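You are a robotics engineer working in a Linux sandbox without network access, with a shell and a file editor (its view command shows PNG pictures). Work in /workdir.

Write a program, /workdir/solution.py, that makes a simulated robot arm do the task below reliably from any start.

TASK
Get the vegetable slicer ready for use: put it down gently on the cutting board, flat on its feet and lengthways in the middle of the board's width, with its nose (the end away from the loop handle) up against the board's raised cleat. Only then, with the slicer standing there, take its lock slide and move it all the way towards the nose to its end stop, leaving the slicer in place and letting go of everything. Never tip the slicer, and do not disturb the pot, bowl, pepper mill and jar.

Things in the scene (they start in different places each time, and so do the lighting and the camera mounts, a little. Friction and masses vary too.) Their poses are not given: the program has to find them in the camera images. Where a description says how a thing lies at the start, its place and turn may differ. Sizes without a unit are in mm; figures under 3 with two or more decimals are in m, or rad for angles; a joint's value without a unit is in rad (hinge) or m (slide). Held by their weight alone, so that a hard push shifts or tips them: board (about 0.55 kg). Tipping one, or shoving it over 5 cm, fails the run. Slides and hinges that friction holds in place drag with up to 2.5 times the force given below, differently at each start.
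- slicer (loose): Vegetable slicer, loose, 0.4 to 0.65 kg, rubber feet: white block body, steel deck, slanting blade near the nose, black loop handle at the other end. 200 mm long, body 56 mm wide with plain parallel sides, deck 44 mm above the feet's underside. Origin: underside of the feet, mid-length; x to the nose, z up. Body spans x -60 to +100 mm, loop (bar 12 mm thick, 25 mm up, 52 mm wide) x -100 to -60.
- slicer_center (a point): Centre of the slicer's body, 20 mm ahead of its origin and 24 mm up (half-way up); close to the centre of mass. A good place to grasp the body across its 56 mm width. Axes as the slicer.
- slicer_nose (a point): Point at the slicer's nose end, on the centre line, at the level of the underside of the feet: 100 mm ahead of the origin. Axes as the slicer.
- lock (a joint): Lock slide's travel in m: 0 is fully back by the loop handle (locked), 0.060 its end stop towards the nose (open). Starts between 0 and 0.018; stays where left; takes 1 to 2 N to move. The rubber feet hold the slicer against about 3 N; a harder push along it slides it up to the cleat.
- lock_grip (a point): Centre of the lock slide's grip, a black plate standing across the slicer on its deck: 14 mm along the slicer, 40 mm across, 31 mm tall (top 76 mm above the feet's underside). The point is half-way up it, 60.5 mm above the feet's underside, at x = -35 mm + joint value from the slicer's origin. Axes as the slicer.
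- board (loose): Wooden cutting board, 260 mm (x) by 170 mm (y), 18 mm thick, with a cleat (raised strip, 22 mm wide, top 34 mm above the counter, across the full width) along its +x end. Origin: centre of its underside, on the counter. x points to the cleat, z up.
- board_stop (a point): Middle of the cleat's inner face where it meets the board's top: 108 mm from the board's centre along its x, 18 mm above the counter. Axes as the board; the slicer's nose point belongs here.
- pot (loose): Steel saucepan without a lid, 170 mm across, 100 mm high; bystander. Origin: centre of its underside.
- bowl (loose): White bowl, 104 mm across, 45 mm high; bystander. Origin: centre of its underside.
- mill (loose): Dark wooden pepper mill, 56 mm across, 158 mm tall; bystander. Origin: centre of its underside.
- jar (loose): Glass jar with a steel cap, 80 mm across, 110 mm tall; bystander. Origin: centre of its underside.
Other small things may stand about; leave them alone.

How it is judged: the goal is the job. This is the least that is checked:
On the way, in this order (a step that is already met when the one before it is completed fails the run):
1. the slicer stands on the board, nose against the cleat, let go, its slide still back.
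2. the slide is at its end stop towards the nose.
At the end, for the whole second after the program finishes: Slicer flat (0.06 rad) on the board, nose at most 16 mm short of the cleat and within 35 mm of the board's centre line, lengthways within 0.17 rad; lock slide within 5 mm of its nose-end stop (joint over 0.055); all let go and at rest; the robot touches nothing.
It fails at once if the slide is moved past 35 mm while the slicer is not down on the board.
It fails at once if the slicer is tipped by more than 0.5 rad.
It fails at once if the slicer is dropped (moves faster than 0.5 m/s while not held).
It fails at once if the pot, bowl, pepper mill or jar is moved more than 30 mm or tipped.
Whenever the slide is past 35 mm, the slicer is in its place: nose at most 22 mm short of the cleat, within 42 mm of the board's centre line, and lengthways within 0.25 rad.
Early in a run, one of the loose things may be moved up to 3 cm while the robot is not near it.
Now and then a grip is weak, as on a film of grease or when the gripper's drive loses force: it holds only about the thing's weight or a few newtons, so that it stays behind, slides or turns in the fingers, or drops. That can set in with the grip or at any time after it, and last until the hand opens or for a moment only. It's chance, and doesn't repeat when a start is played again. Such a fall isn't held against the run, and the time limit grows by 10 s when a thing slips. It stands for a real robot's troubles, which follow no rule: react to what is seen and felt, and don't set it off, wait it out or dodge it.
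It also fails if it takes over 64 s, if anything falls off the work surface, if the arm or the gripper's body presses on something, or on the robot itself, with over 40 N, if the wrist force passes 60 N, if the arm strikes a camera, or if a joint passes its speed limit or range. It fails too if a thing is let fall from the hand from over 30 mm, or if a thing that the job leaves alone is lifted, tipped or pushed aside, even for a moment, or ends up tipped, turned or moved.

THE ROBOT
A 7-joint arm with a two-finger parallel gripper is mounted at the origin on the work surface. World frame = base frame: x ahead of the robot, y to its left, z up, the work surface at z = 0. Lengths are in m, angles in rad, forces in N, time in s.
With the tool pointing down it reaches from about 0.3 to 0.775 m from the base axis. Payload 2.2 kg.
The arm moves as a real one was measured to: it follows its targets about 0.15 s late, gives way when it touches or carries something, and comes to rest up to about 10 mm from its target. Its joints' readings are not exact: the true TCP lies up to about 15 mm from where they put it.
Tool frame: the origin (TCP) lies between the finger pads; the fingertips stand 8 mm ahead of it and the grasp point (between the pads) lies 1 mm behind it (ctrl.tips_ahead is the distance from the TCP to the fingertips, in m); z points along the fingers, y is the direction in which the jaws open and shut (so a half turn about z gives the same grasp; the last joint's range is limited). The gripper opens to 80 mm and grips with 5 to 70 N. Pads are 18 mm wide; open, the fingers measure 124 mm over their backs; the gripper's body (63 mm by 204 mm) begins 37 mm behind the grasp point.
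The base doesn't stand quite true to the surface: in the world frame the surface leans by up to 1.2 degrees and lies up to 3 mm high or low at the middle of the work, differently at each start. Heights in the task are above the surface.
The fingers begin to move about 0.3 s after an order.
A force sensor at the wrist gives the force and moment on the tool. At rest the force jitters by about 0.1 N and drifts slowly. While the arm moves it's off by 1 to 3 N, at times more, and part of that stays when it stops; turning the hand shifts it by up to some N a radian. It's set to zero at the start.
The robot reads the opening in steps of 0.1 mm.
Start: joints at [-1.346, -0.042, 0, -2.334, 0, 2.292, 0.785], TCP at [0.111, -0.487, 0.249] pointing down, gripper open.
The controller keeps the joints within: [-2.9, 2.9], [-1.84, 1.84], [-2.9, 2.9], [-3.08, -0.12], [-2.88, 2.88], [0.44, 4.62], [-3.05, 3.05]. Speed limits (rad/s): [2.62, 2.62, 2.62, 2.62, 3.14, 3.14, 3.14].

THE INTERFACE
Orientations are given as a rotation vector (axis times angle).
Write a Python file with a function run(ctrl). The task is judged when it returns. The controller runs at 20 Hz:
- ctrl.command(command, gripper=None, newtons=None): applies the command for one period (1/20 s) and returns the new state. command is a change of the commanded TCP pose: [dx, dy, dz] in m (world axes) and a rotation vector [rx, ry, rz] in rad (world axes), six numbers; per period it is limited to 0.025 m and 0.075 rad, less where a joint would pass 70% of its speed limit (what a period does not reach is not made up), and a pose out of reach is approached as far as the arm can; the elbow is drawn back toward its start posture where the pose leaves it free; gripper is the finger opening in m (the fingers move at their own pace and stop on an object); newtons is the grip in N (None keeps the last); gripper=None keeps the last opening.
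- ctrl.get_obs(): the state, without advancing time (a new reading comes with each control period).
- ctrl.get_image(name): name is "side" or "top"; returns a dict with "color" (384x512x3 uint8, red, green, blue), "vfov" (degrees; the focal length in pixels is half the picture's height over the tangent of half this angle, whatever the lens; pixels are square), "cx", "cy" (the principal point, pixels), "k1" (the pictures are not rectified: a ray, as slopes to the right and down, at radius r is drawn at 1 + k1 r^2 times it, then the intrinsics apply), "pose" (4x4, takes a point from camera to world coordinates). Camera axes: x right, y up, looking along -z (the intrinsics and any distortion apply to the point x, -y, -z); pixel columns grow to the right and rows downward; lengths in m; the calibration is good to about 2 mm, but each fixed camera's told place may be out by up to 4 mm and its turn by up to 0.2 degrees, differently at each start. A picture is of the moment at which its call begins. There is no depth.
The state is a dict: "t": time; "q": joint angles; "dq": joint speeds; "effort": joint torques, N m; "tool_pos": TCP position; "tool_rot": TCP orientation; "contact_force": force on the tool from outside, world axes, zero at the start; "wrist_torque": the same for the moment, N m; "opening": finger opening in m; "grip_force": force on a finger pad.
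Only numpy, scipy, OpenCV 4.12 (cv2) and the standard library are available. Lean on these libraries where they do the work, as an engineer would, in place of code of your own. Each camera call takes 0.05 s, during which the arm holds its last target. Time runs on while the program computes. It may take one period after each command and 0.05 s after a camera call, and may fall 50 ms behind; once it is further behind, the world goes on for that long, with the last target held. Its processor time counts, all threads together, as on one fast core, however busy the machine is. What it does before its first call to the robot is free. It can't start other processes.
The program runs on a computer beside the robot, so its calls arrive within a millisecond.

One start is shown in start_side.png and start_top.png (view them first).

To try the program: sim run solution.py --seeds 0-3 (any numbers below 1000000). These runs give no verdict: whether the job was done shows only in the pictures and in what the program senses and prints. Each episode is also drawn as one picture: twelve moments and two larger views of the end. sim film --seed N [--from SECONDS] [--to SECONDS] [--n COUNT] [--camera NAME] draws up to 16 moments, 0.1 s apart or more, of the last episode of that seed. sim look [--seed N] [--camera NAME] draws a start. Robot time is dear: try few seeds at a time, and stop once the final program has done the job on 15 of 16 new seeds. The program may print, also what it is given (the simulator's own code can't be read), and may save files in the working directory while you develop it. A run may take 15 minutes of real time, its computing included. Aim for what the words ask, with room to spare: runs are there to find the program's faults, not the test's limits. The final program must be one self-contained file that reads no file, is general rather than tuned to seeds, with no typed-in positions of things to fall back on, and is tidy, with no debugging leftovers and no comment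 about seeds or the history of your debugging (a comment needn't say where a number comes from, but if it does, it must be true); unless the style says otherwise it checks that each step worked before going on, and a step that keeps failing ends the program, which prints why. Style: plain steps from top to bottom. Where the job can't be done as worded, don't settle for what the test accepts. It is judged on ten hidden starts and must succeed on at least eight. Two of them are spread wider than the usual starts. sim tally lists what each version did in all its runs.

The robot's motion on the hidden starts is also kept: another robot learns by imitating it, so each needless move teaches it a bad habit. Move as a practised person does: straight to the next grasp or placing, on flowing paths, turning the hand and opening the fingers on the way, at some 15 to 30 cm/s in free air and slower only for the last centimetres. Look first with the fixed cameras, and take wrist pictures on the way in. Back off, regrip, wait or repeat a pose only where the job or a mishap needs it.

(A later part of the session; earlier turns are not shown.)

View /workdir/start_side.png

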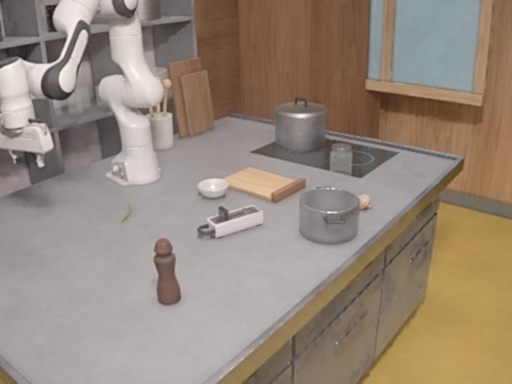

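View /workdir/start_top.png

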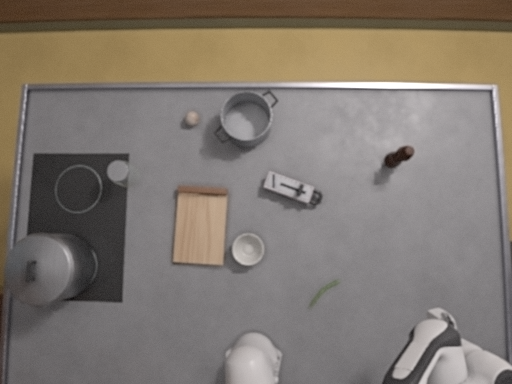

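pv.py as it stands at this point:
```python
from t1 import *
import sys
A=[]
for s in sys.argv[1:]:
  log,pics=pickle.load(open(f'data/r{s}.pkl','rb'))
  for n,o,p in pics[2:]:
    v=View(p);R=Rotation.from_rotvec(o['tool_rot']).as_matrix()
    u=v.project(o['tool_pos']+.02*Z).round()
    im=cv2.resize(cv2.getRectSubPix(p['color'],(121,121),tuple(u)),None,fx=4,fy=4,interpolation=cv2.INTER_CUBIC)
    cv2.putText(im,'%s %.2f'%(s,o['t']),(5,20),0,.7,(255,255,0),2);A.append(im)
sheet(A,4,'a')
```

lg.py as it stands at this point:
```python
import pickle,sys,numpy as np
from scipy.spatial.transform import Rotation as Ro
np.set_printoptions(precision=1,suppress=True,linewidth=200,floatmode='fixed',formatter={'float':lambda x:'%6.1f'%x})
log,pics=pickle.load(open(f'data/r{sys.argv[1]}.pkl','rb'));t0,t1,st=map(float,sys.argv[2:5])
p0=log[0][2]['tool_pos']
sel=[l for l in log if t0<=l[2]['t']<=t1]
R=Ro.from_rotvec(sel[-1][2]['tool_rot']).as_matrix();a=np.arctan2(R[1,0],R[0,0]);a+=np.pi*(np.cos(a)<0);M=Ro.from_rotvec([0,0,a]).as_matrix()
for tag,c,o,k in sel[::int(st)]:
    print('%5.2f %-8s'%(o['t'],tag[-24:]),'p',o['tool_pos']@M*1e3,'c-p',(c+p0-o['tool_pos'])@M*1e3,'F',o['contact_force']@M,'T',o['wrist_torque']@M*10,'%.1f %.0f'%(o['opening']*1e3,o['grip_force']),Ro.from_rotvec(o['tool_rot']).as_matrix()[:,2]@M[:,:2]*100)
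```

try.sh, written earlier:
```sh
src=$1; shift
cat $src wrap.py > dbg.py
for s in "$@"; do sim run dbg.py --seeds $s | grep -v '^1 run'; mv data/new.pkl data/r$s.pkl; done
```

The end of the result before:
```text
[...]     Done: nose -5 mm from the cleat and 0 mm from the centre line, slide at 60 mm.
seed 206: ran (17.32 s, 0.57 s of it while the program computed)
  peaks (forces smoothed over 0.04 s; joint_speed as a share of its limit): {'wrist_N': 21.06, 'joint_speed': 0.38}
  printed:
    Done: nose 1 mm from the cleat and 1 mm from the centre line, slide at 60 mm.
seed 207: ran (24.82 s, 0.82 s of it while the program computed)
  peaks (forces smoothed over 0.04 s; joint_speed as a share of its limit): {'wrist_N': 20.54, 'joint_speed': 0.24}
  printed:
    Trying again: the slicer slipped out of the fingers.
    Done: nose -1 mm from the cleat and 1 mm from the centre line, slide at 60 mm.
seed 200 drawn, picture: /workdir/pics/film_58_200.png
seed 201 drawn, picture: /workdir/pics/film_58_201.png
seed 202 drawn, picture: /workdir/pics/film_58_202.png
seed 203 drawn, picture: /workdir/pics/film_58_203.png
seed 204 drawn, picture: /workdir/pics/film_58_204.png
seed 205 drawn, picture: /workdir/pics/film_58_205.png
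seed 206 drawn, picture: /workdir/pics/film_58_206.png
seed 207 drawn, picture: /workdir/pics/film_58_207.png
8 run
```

```bash
cd /workdir; sed 's/^TRIES = 4/TRIES = 1/' v2.py > v3.py; bash try.sh v3.py 202 205; python3 pv.py 202 205; python3 - <<'E'
import pickle,numpy as np
log,_=pickle.load(open('/workdir/data/r202.pkl','rb'))
t=[o['t'] for g,c,o,k in log if 'pick_up/go' in g];print(t[0],t[-1])
import os;os.system(f'python3 lg.py 202 {t[0]-.5} {t[-1]+.3} 1 | cut -c1-5,15-200')
log,_=pickle.load(open('/workdir/data/r205.pkl','rb'))
t=[o['t'] for g,c,o,k in log if 'set_down' in g];os.system(f'python3 lg.py 205 {t[0]} {t[-1]} 2 | cut -c1-5,15-200')
E
```

View /workdir/pics/a.png

View /workdir/pics/film_58_202.png

```text
seed 202: ran (10.32 s, 0.62 s of it while the program computed)
  peaks (forces smoothed over 0.04 s; joint_speed as a share of its limit): {'wrist_N': 10.65, 'joint_speed': 0.28}
  printed:
    look 3.73 0.76 0.49 [1.8 1.8 1.4]
      track 7 0.34 0.34 326 [0.9 0.5 0. ] [ 0.    0.   -0.02]
    Trying again: the hand met something on its way down to the slicer.
    look 6.92 0.78 0.42 [2.9 4.8 0.9]
      lock 15.3 0.5 84
      track 3 0.1 0.48 706 [-25.2  13.1   0. ] [ 0.  0. -0.]
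    Stopped: the slicer is not in its place after 1 tries.
    EVAL t 7.1 gap -80.1 lat 270.8 yaw -1.744 lock 22.5 (0.49 0.34) board moved [-22.1  19.3] -0.001
    EVAL bystanders moved [0, 2, 0, 2]
seed 202 drawn, picture: /workdir/pics/film_59_202.png
seed 205: ran (18.57 s, 1.17 s of it while the program computed)
  peaks (forces smoothed over 0.04 s; joint_speed as a share of its limit): {'wrist_N': 25.18, 'joint_speed': 0.21}
  printed:
    look 4.1 0.75 0.54 [-1.9  1.1 -3.8]
      track 7 0.37 0.4 426 [ 0.  -0.6  0. ] [0.   0.   0.04]
    look 5.21 0.73 0.53 [-2.5  1.2 -3.5]
      track 2 0.53 0.53 694 [ 0.4 -0.4  0. ] [0. 0. 0.]
      track 2 0.58 0.58 97 [ 0.6 -2.6  0. ] [0. 0. 0.]
      track 2 0.52 0.52 164 [0.  0.5 0. ] [0. 0. 0.]
      track 2 0.52 0.52 282 [ 0.4 -1.7  0. ] [0. 0. 0.]
      track 3 0.07 0.51 784 [-10.8  22.9   0. ] [0.   0.   0.01]
      grasp [23.9 -3.8 28.5] 13.5
    look 7.62 0.74 0.46 [-1.6  2.7 -4.1]
      track 7 0.43 0.44 196 [-0.6  0.2  0.6] [ 0.    0.01 -0.  ]
      track 3 0.41 0.41 402 [-0.5 -0.   0. ] [0.   0.   0.01]
      skim 2.2 5.2 [-1.5  1.1  2.4]
      early 5.2
      level 5.1 -6.0 6.6
      down -9.0 5.7
    look 11.48 0.73 0.5 [-2.   3.2 -3.8]
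      track 7 0.29 0.4 323 [-3.   1.   2.6] [0. 0. 0.]
      track 3 0.36 0.45 490 [-8.5  2.8 -1.1] [0. 0. 0.]
      place -4.7 2.0 0.0
      slide True 42.6 46.5 [-4.   1.2 21.4] 1.6 39.6
    look 14.96 0.74 0.48 [ 0.   2.6 -5. ]
      track 7 0.44 0.44 337 [ 2.4 -0.8  1.5] [0. 0. 0.]
      track 3 0.45 0.46 365 [ 2.8 -0.9  1.7] [0. 0. 0.]
      lock 62.1 0.57 52
      place -4.7 2.0 0.0
    Done: nose -5 mm from the cleat and 2 mm from the centre line, slide at 60 mm.
    EVAL t 15.0 gap -1.1 lat 5.6 yaw 0.010 lock 54.9 (0.53 0.42) board moved [-14.   18.5] 0.000
    EVAL bystanders moved [10, 0, 1, 2]
seed 205 drawn, picture: /workdir/pics/film_60_205.png
 3.27r/pick_up/follow p [   5.8  570.0  140.3] c-p [ -18.0   32.5   -7.4] F [   1.0   -0.2    0.1] T [   0.2   -0.1    0.0] 80.5 0 [  -2.3    3.1]
 3.33r/pick_up/follow p [  -2.9  579.0  140.0] c-p [ -16.1   30.6   -8.0] F [   0.5    1.0   -0.8] T [   0.4    0.1    0.0] 80.5 0 [  -2.4    3.0]
 3.38r/pick_up/follow p [ -10.9  587.5  139.4] c-p [ -14.0   28.4   -9.7] F [  -1.4   -1.1    0.1] T [   0.4    0.1   -0.1] 80.5 0 [  -2.6    2.8]
 3.42r/pick_up/follow p [ -18.0  595.3  138.5] c-p [ -11.5   25.6  -12.8] F [  -1.4    1.3    1.4] T [   0.5    0.2   -0.1] 80.5 0 [  -2.6    2.7]
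 3.48r/pick_up/follow p [ -24.3  602.3  137.0] c-p [  -8.2   21.8  -16.8] F [  -0.9    0.9    1.6] T [   0.7    0.3   -0.1] 80.5 0 [  -2.7    2.5]
 3.52r/pick_up/follow p [ -29.7  608.3  134.4] c-p [  -3.7   18.5  -20.4] F [  -1.0    0.8    1.5] T [   0.8    0.5   -0.1] 80.5 0 [  -2.7    2.3]
 3.58r/pick_up/follow p [ -33.8  613.1  130.4] c-p [   0.3   15.7  -21.9] F [  -0.2    0.3    1.3] T [   0.9    0.7   -0.1] 80.5 0 [  -2.7    2.0]
 3.62r/pick_up/follow p [ -36.2  616.5  124.9] c-p [   3.5   13.2  -18.0] F [  -0.9    0.4    0.5] T [   0.8    0.8   -0.0] 80.5 0 [  -2.6    1.6]
 3.77ick_up/go/follow p [ -35.7  623.0  107.0] c-p [   3.5    7.2   -5.4] F [   0.3   -0.4   -1.1] T [   0.6   -0.4    0.0] 80.5 0 [  -1.8    0.2]
 3.83ick_up/go/follow p [ -34.7  624.5  103.9] c-p [   2.9    6.0   -7.7] F [  -0.5    0.1   -0.9] T [   0.8   -0.2   -0.1] 80.5 0 [  -1.7    0.1]
 3.88ick_up/go/follow p [ -33.8  625.7  102.0] c-p [   2.0    5.0  -11.2] F [  -0.8   -0.3    0.4] T [   1.1   -0.3   -0.1] 80.5 0 [  -1.5   -0.0]
 3.92ick_up/go/follow p [ -32.8  626.0  100.0] c-p [   1.0    4.7  -14.6] F [  -0.4    0.1    0.9] T [   1.0   -0.4   -0.0] 80.5 0 [  -1.3   -0.2]
 3.98ick_up/go/follow p [ -32.1  625.5   97.0] c-p [   0.1    5.1  -17.2] F [   0.3    0.1    0.7] T [   0.9   -0.3   -0.2] 80.5 0 [  -0.9   -0.6]
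 4.03ick_up/go/follow p [ -31.8  624.4   93.0] c-p [  -0.6    6.2  -18.7] F [   0.6   -0.3    0.1] T [   0.9   -0.3   -0.1] 80.5 0 [  -0.6   -1.2]
 4.08ick_up/go/follow p [ -31.8  623.0   88.1] c-p [  -0.9    7.8  -19.3] F [  -0.8   -1.2    0.3] T [   0.9   -0.2   -0.1] 80.5 0 [  -0.2   -1.9]
 4.12ick_up/go/follow p [ -32.0  621.6   82.6] c-p [  -1.1    9.6  -19.4] F [  -0.3   -1.5   -0.4] T [   0.4   -0.2    0.1] 80.5 0 [   0.1   -2.6]
 4.17ick_up/go/follow p [ -32.5  620.8   76.9] c-p [  -1.0   11.1  -19.2] F [   1.7   -1.5   -0.4] T [   0.5    0.0   -0.1] 80.5 0 [   0.4   -3.1]
 4.22ick_up/go/follow p [ -33.0  620.6   71.2] c-p [  -0.7   12.0  -19.0] F [   0.3   -0.4    0.6] T [   0.7    0.2   -0.1] 80.5 0 [   0.5   -3.2]
 4.28ick_up/go/follow p [ -33.5  621.0   65.4] c-p [  -0.4   12.4  -18.8] F [   0.5   -0.3    0.3] T [   0.8    0.2   -0.1] 80.5 0 [   0.6   -3.1]
 4.33ick_up/go/follow p [ -33.8  621.6   59.7] c-p [  -0.2   12.5  -18.3] F [  -0.1   -0.3   -0.3] T [   0.7    0.4   -0.1] 80.5 0 [   0.7   -2.8]
 4.38ick_up/go/follow p [ -33.9  624.7   56.3] c-p [  -0.1   10.0  -19.3] F [  -0.2    1.1    8.9] T [   7.2    1.4    0.6] 80.4 4 [   0.7   -1.6]
 4.42tart_afresh/halt p [ -34.0  627.8   55.3] c-p [   0.1    6.0   -0.3] F [  -0.4   -0.4   11.5] T [   5.1    0.1    0.0] 80.4 6 [   0.8   -0.5]
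 4.47/release/fingers p [ -34.0  630.3   54.6] c-p [   0.2    3.5    0.4] F [  -0.4    0.9    8.4] T [   5.6    1.1    0.1] 80.5 4 [   0.9    0.4]
 4.53afresh/go/follow p [ -34.1  631.1   54.8] c-p [   0.2    2.0    1.0] F [  -0.2   -0.3    2.3] T [   0.3    0.1   -0.1] 80.4 0 [   1.0    0.6]
 4.58afresh/go/follow p [ -34.1  631.1   54.8] c-p [   0.3    1.1    3.6] F [  -0.0   -1.1    3.8] T [  -0.5   -0.5    0.0] 80.4 2 [   1.2    0.6]
 4.62afresh/go/follow p [ -34.1  631.2   54.8] c-p [   0.3    0.1    9.1] F [  -0.4   -1.4    3.0] T [  -1.5    1.1    0.1] 80.4 1 [   1.3    0.6]
 4.67afresh/go/follow p [ -34.1  631.3   55.1] c-p [   0.3    0.0   15.8] F [  -0.5   -0.8    0.6] T [  -0.6    0.6   -0.2] 80.4 0 [   1.4    0.7]
 7.73t_down/go/follow p [ 562.0   -7.0   74.8] c-p [  -1.9    3.1    4.5] F [  -0.1   -0.6   -5.9] T [  -0.4   -0.4   -0.1] 55.7 50 [   0.5   -2.0]
 7.83t_down/go/follow p [ 561.6   -6.7   74.5] c-p [  -2.7    1.9   -1.6] F [   0.5    0.5   -4.6] T [   0.8   -1.5   -0.0] 55.7 50 [   0.4   -1.8]
 7.93t_down/go/follow p [ 558.9   -6.3   72.2] c-p [  -0.8    0.7   -4.1] F [   0.0    0.0   -4.1] T [   0.7   -1.1    0.0] 55.7 50 [  -0.1   -1.5]
 8.03t_down/go/follow p [ 555.5   -6.5   67.4] c-p [   2.8    0.5   -3.4] F [  -0.9   -0.2   -5.0] T [   0.7   -0.6   -0.2] 55.7 50 [  -1.1   -1.1]
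 8.13t_down/go/follow p [ 553.0   -7.3   62.4] c-p [   6.4    0.7   -2.3] F [   0.0   -0.6   -5.0] T [   0.2   -1.2   -0.1] 55.7 50 [  -2.0   -0.7]
 8.23t_down/go/follow p [ 551.5   -8.1   58.4] c-p [   9.6    1.1   -3.0] F [  -0.1   -0.6   -5.2] T [   0.1   -1.0   -0.0] 55.7 50 [  -2.5   -0.4]
 8.33n/skim/go/follow p [ 551.9   -8.4   55.0] c-p [  12.3    1.1   -0.4] F [   0.5    0.2   -5.3] T [   0.1   -1.1   -0.0] 55.7 50 [  -2.1   -0.1]
 8.43n/skim/go/follow p [ 553.8   -8.4   52.4] c-p [  14.4    1.0    1.3] F [  -0.1    0.6   -5.1] T [   0.1   -0.8   -0.0] 55.7 50 [  -1.5    0.2]
 8.53n/skim/go/follow p [ 557.6   -8.3   51.5] c-p [  14.1    0.7    1.6] F [  -0.1   -0.2   -4.8] T [   0.0   -0.8    0.1] 55.7 50 [  -0.7    0.4]
 8.63n/skim/go/follow p [ 561.7   -8.2   51.3] c-p [  13.0    0.4    1.4] F [  -0.1    0.7   -4.7] T [   0.0   -1.0   -0.0] 55.7 50 [  -0.1    0.6]
 8.73n/skim/go/follow p [ 565.3   -8.2   51.1] c-p [  11.8    0.2    1.2] F [   0.2    0.5   -5.1] T [  -0.0   -0.9   -0.1] 55.7 50 [   0.3    0.7]
 8.83n/skim/go/follow p [ 568.2   -8.2   50.7] c-p [  10.9   -0.0    1.3] F [  -3.1   -0.1   -1.2] T [  -0.8    4.7   -0.5] 55.7 50 [   0.6    0.8]
 8.93set_down/fingers p [ 570.2   -8.2   50.9] c-p [   6.6    0.7    1.9] F [  -0.7   -0.5   -3.2] T [  -0.7    2.6   -0.1] 55.9 6 [   0.8    0.8]
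 9.03er/set_down/hold p [ 570.5   -8.2   50.8] c-p [   6.3    0.6    1.9] F [  -1.5   -0.7   -2.0] T [  -2.4    3.8    0.1] 55.9 6 [   0.8    0.9]
 9.13er/set_down/hold p [ 570.5   -8.2   50.8] c-p [   6.3    0.7    1.9] F [  -1.9   -0.8   -0.9] T [  -2.6    4.3    0.5] 55.9 6 [   0.8    0.9]
 9.23t_down/go/follow p [ 570.5   -8.2   50.8] c-p [   6.4    0.7    0.4] F [  -2.8   -0.8    0.5] T [  -2.9    6.1    0.6] 55.9 6 [   0.8    1.0]
 9.33t_down/go/follow p [ 570.5   -8.2   50.8] c-p [   6.7    0.7   -2.5] F [  -3.5   -0.9    2.1] T [  -3.6    7.9    0.9] 55.9 6 [   0.8    1.1]
 9.43t_down/go/follow p [ 570.5   -8.2   50.7] c-p [   6.9    0.7   -5.5] F [  -4.3   -0.9    4.2] T [  -3.8    9.4    0.8] 55.9 6 [   0.8    1.2]
 9.53set_down/fingers p [ 570.4   -8.3   50.7] c-p [   7.1    0.8   -6.9] F [  -4.0   -0.8    5.7] T [  -4.0    8.8    0.3] 55.7 50 [   0.8    1.2]
 9.63er/set_down/hold p [ 570.5   -8.3   50.7] c-p [   8.6    0.8    2.0] F [  -6.0   -0.4    6.5] T [  -3.3   13.0   -0.3] 55.7 50 [   0.8    1.3]
 9.73er/set_down/hold p [ 571.4   -7.9   51.1] c-p [   7.6    0.4    1.5] F [  -0.5   -0.6   -4.2] T [  -1.5    1.4    0.1] 55.7 50 [   1.0    1.4]
 9.83icer/set_down p [ 571.9   -7.5   51.0] c-p [   9.0   -0.3    1.6] F [  -1.4   -0.6   -2.9] T [  -2.0    4.2   -0.4] 55.7 50 [   1.0    1.4]
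 9.93icer/set_down p [ 572.5   -7.3   51.2] c-p [  10.2   -0.7    3.5] F [  -1.0   -0.1   -4.5] T [  -0.4    3.2   -0.1] 55.7 50 [   1.1    1.3]
10.03icer/set_down p [ 574.8   -7.2   51.8] c-p [   9.8   -1.1    2.9] F [   0.1    0.3   -5.4] T [  -0.0   -0.1    0.1] 55.7 50 [   1.4    1.1]
10.13er/set_down/halt p [ 577.9   -7.3   52.4] c-p [   5.9   -0.1    1.8] F [  -0.7    0.5   -5.5] T [   0.2    1.7    0.0] 55.7 50 [   1.8    0.9]
10.23t_down/go/follow p [ 579.2   -7.4   51.7] c-p [   4.1   -0.4   -0.5] F [   0.4   -0.2   -3.6] T [  -0.5    0.7    0.3] 55.7 43 [   1.9    0.7]
10.33/release/fingers p [ 579.3   -7.3   51.3] c-p [   3.8   -0.5   -1.6] F [  -1.0    0.5   -0.9] T [   0.1    1.9    0.1] 55.8 40 [   1.8    0.5]
10.43own/release/hold p [ 579.3   -7.3   51.2] c-p [   3.8   -0.6   -1.6] F [  -1.2    0.7   -0.3] T [   0.3    2.3    0.3] 55.8 40 [   1.8    0.4]
10.53own/release/hold p [ 579.3   -7.3   51.2] c-p [   3.8   -0.6   -1.5] F [  -1.0    0.8   -0.2] T [   0.4    2.2    0.3] 55.8 40 [   1.8    0.3]
10.63own/release/hold p [ 579.5   -7.2   51.2] c-p [   3.6   -0.7   -1.6] F [  -0.3    0.3   -0.3] T [   0.3    0.5    0.0] 58.0 0 [   1.8    0.3]
10.73own/release/hold p [ 580.3   -7.2   51.7] c-p [   2.8   -0.7   -2.1] F [  -0.3   -0.0   -0.3] T [   0.2    0.4   -0.0] 66.5 0 [   2.0    0.2]
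3.775 4.375
```

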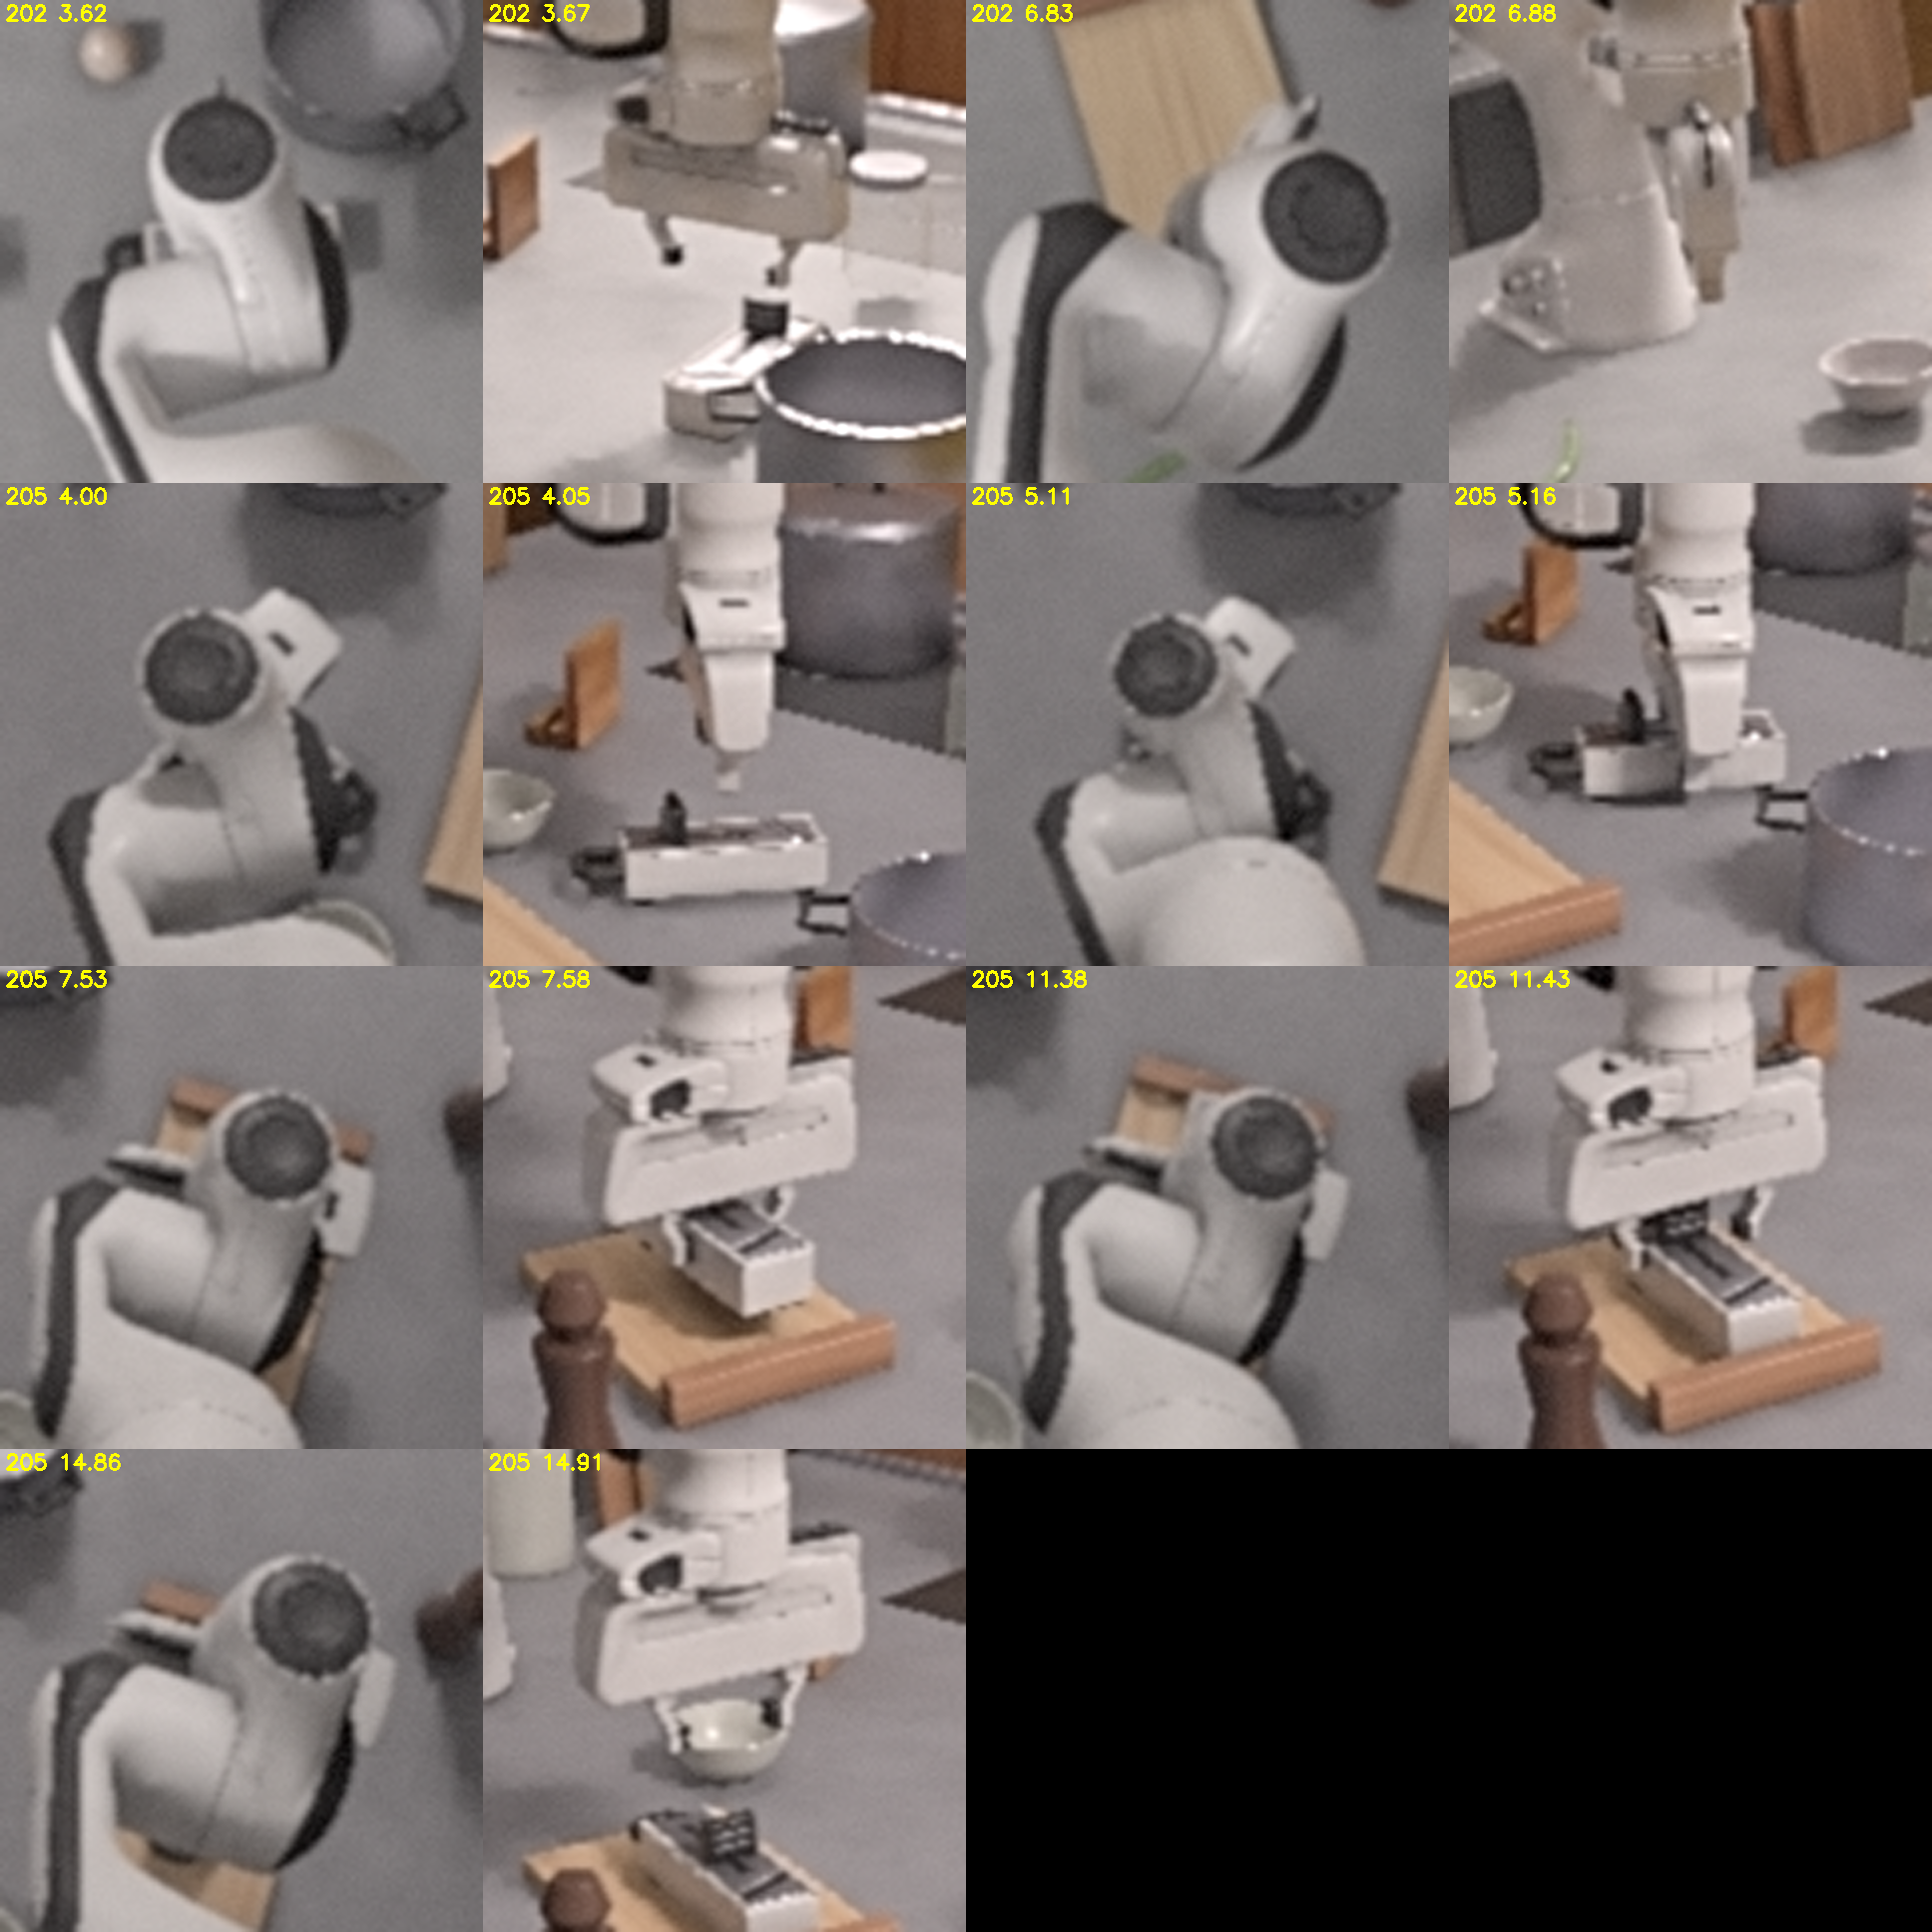

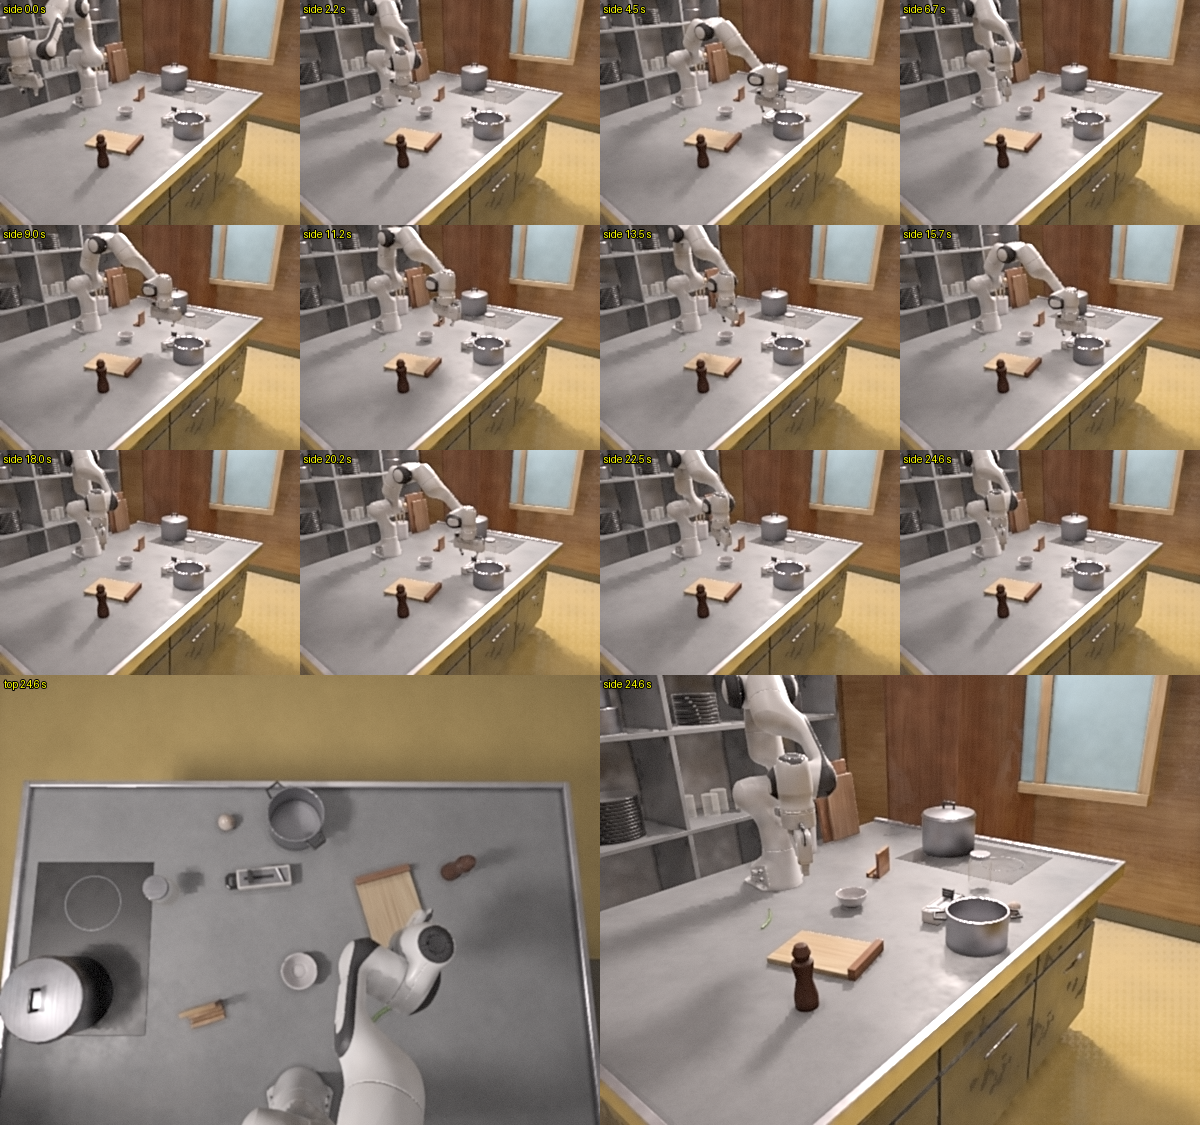

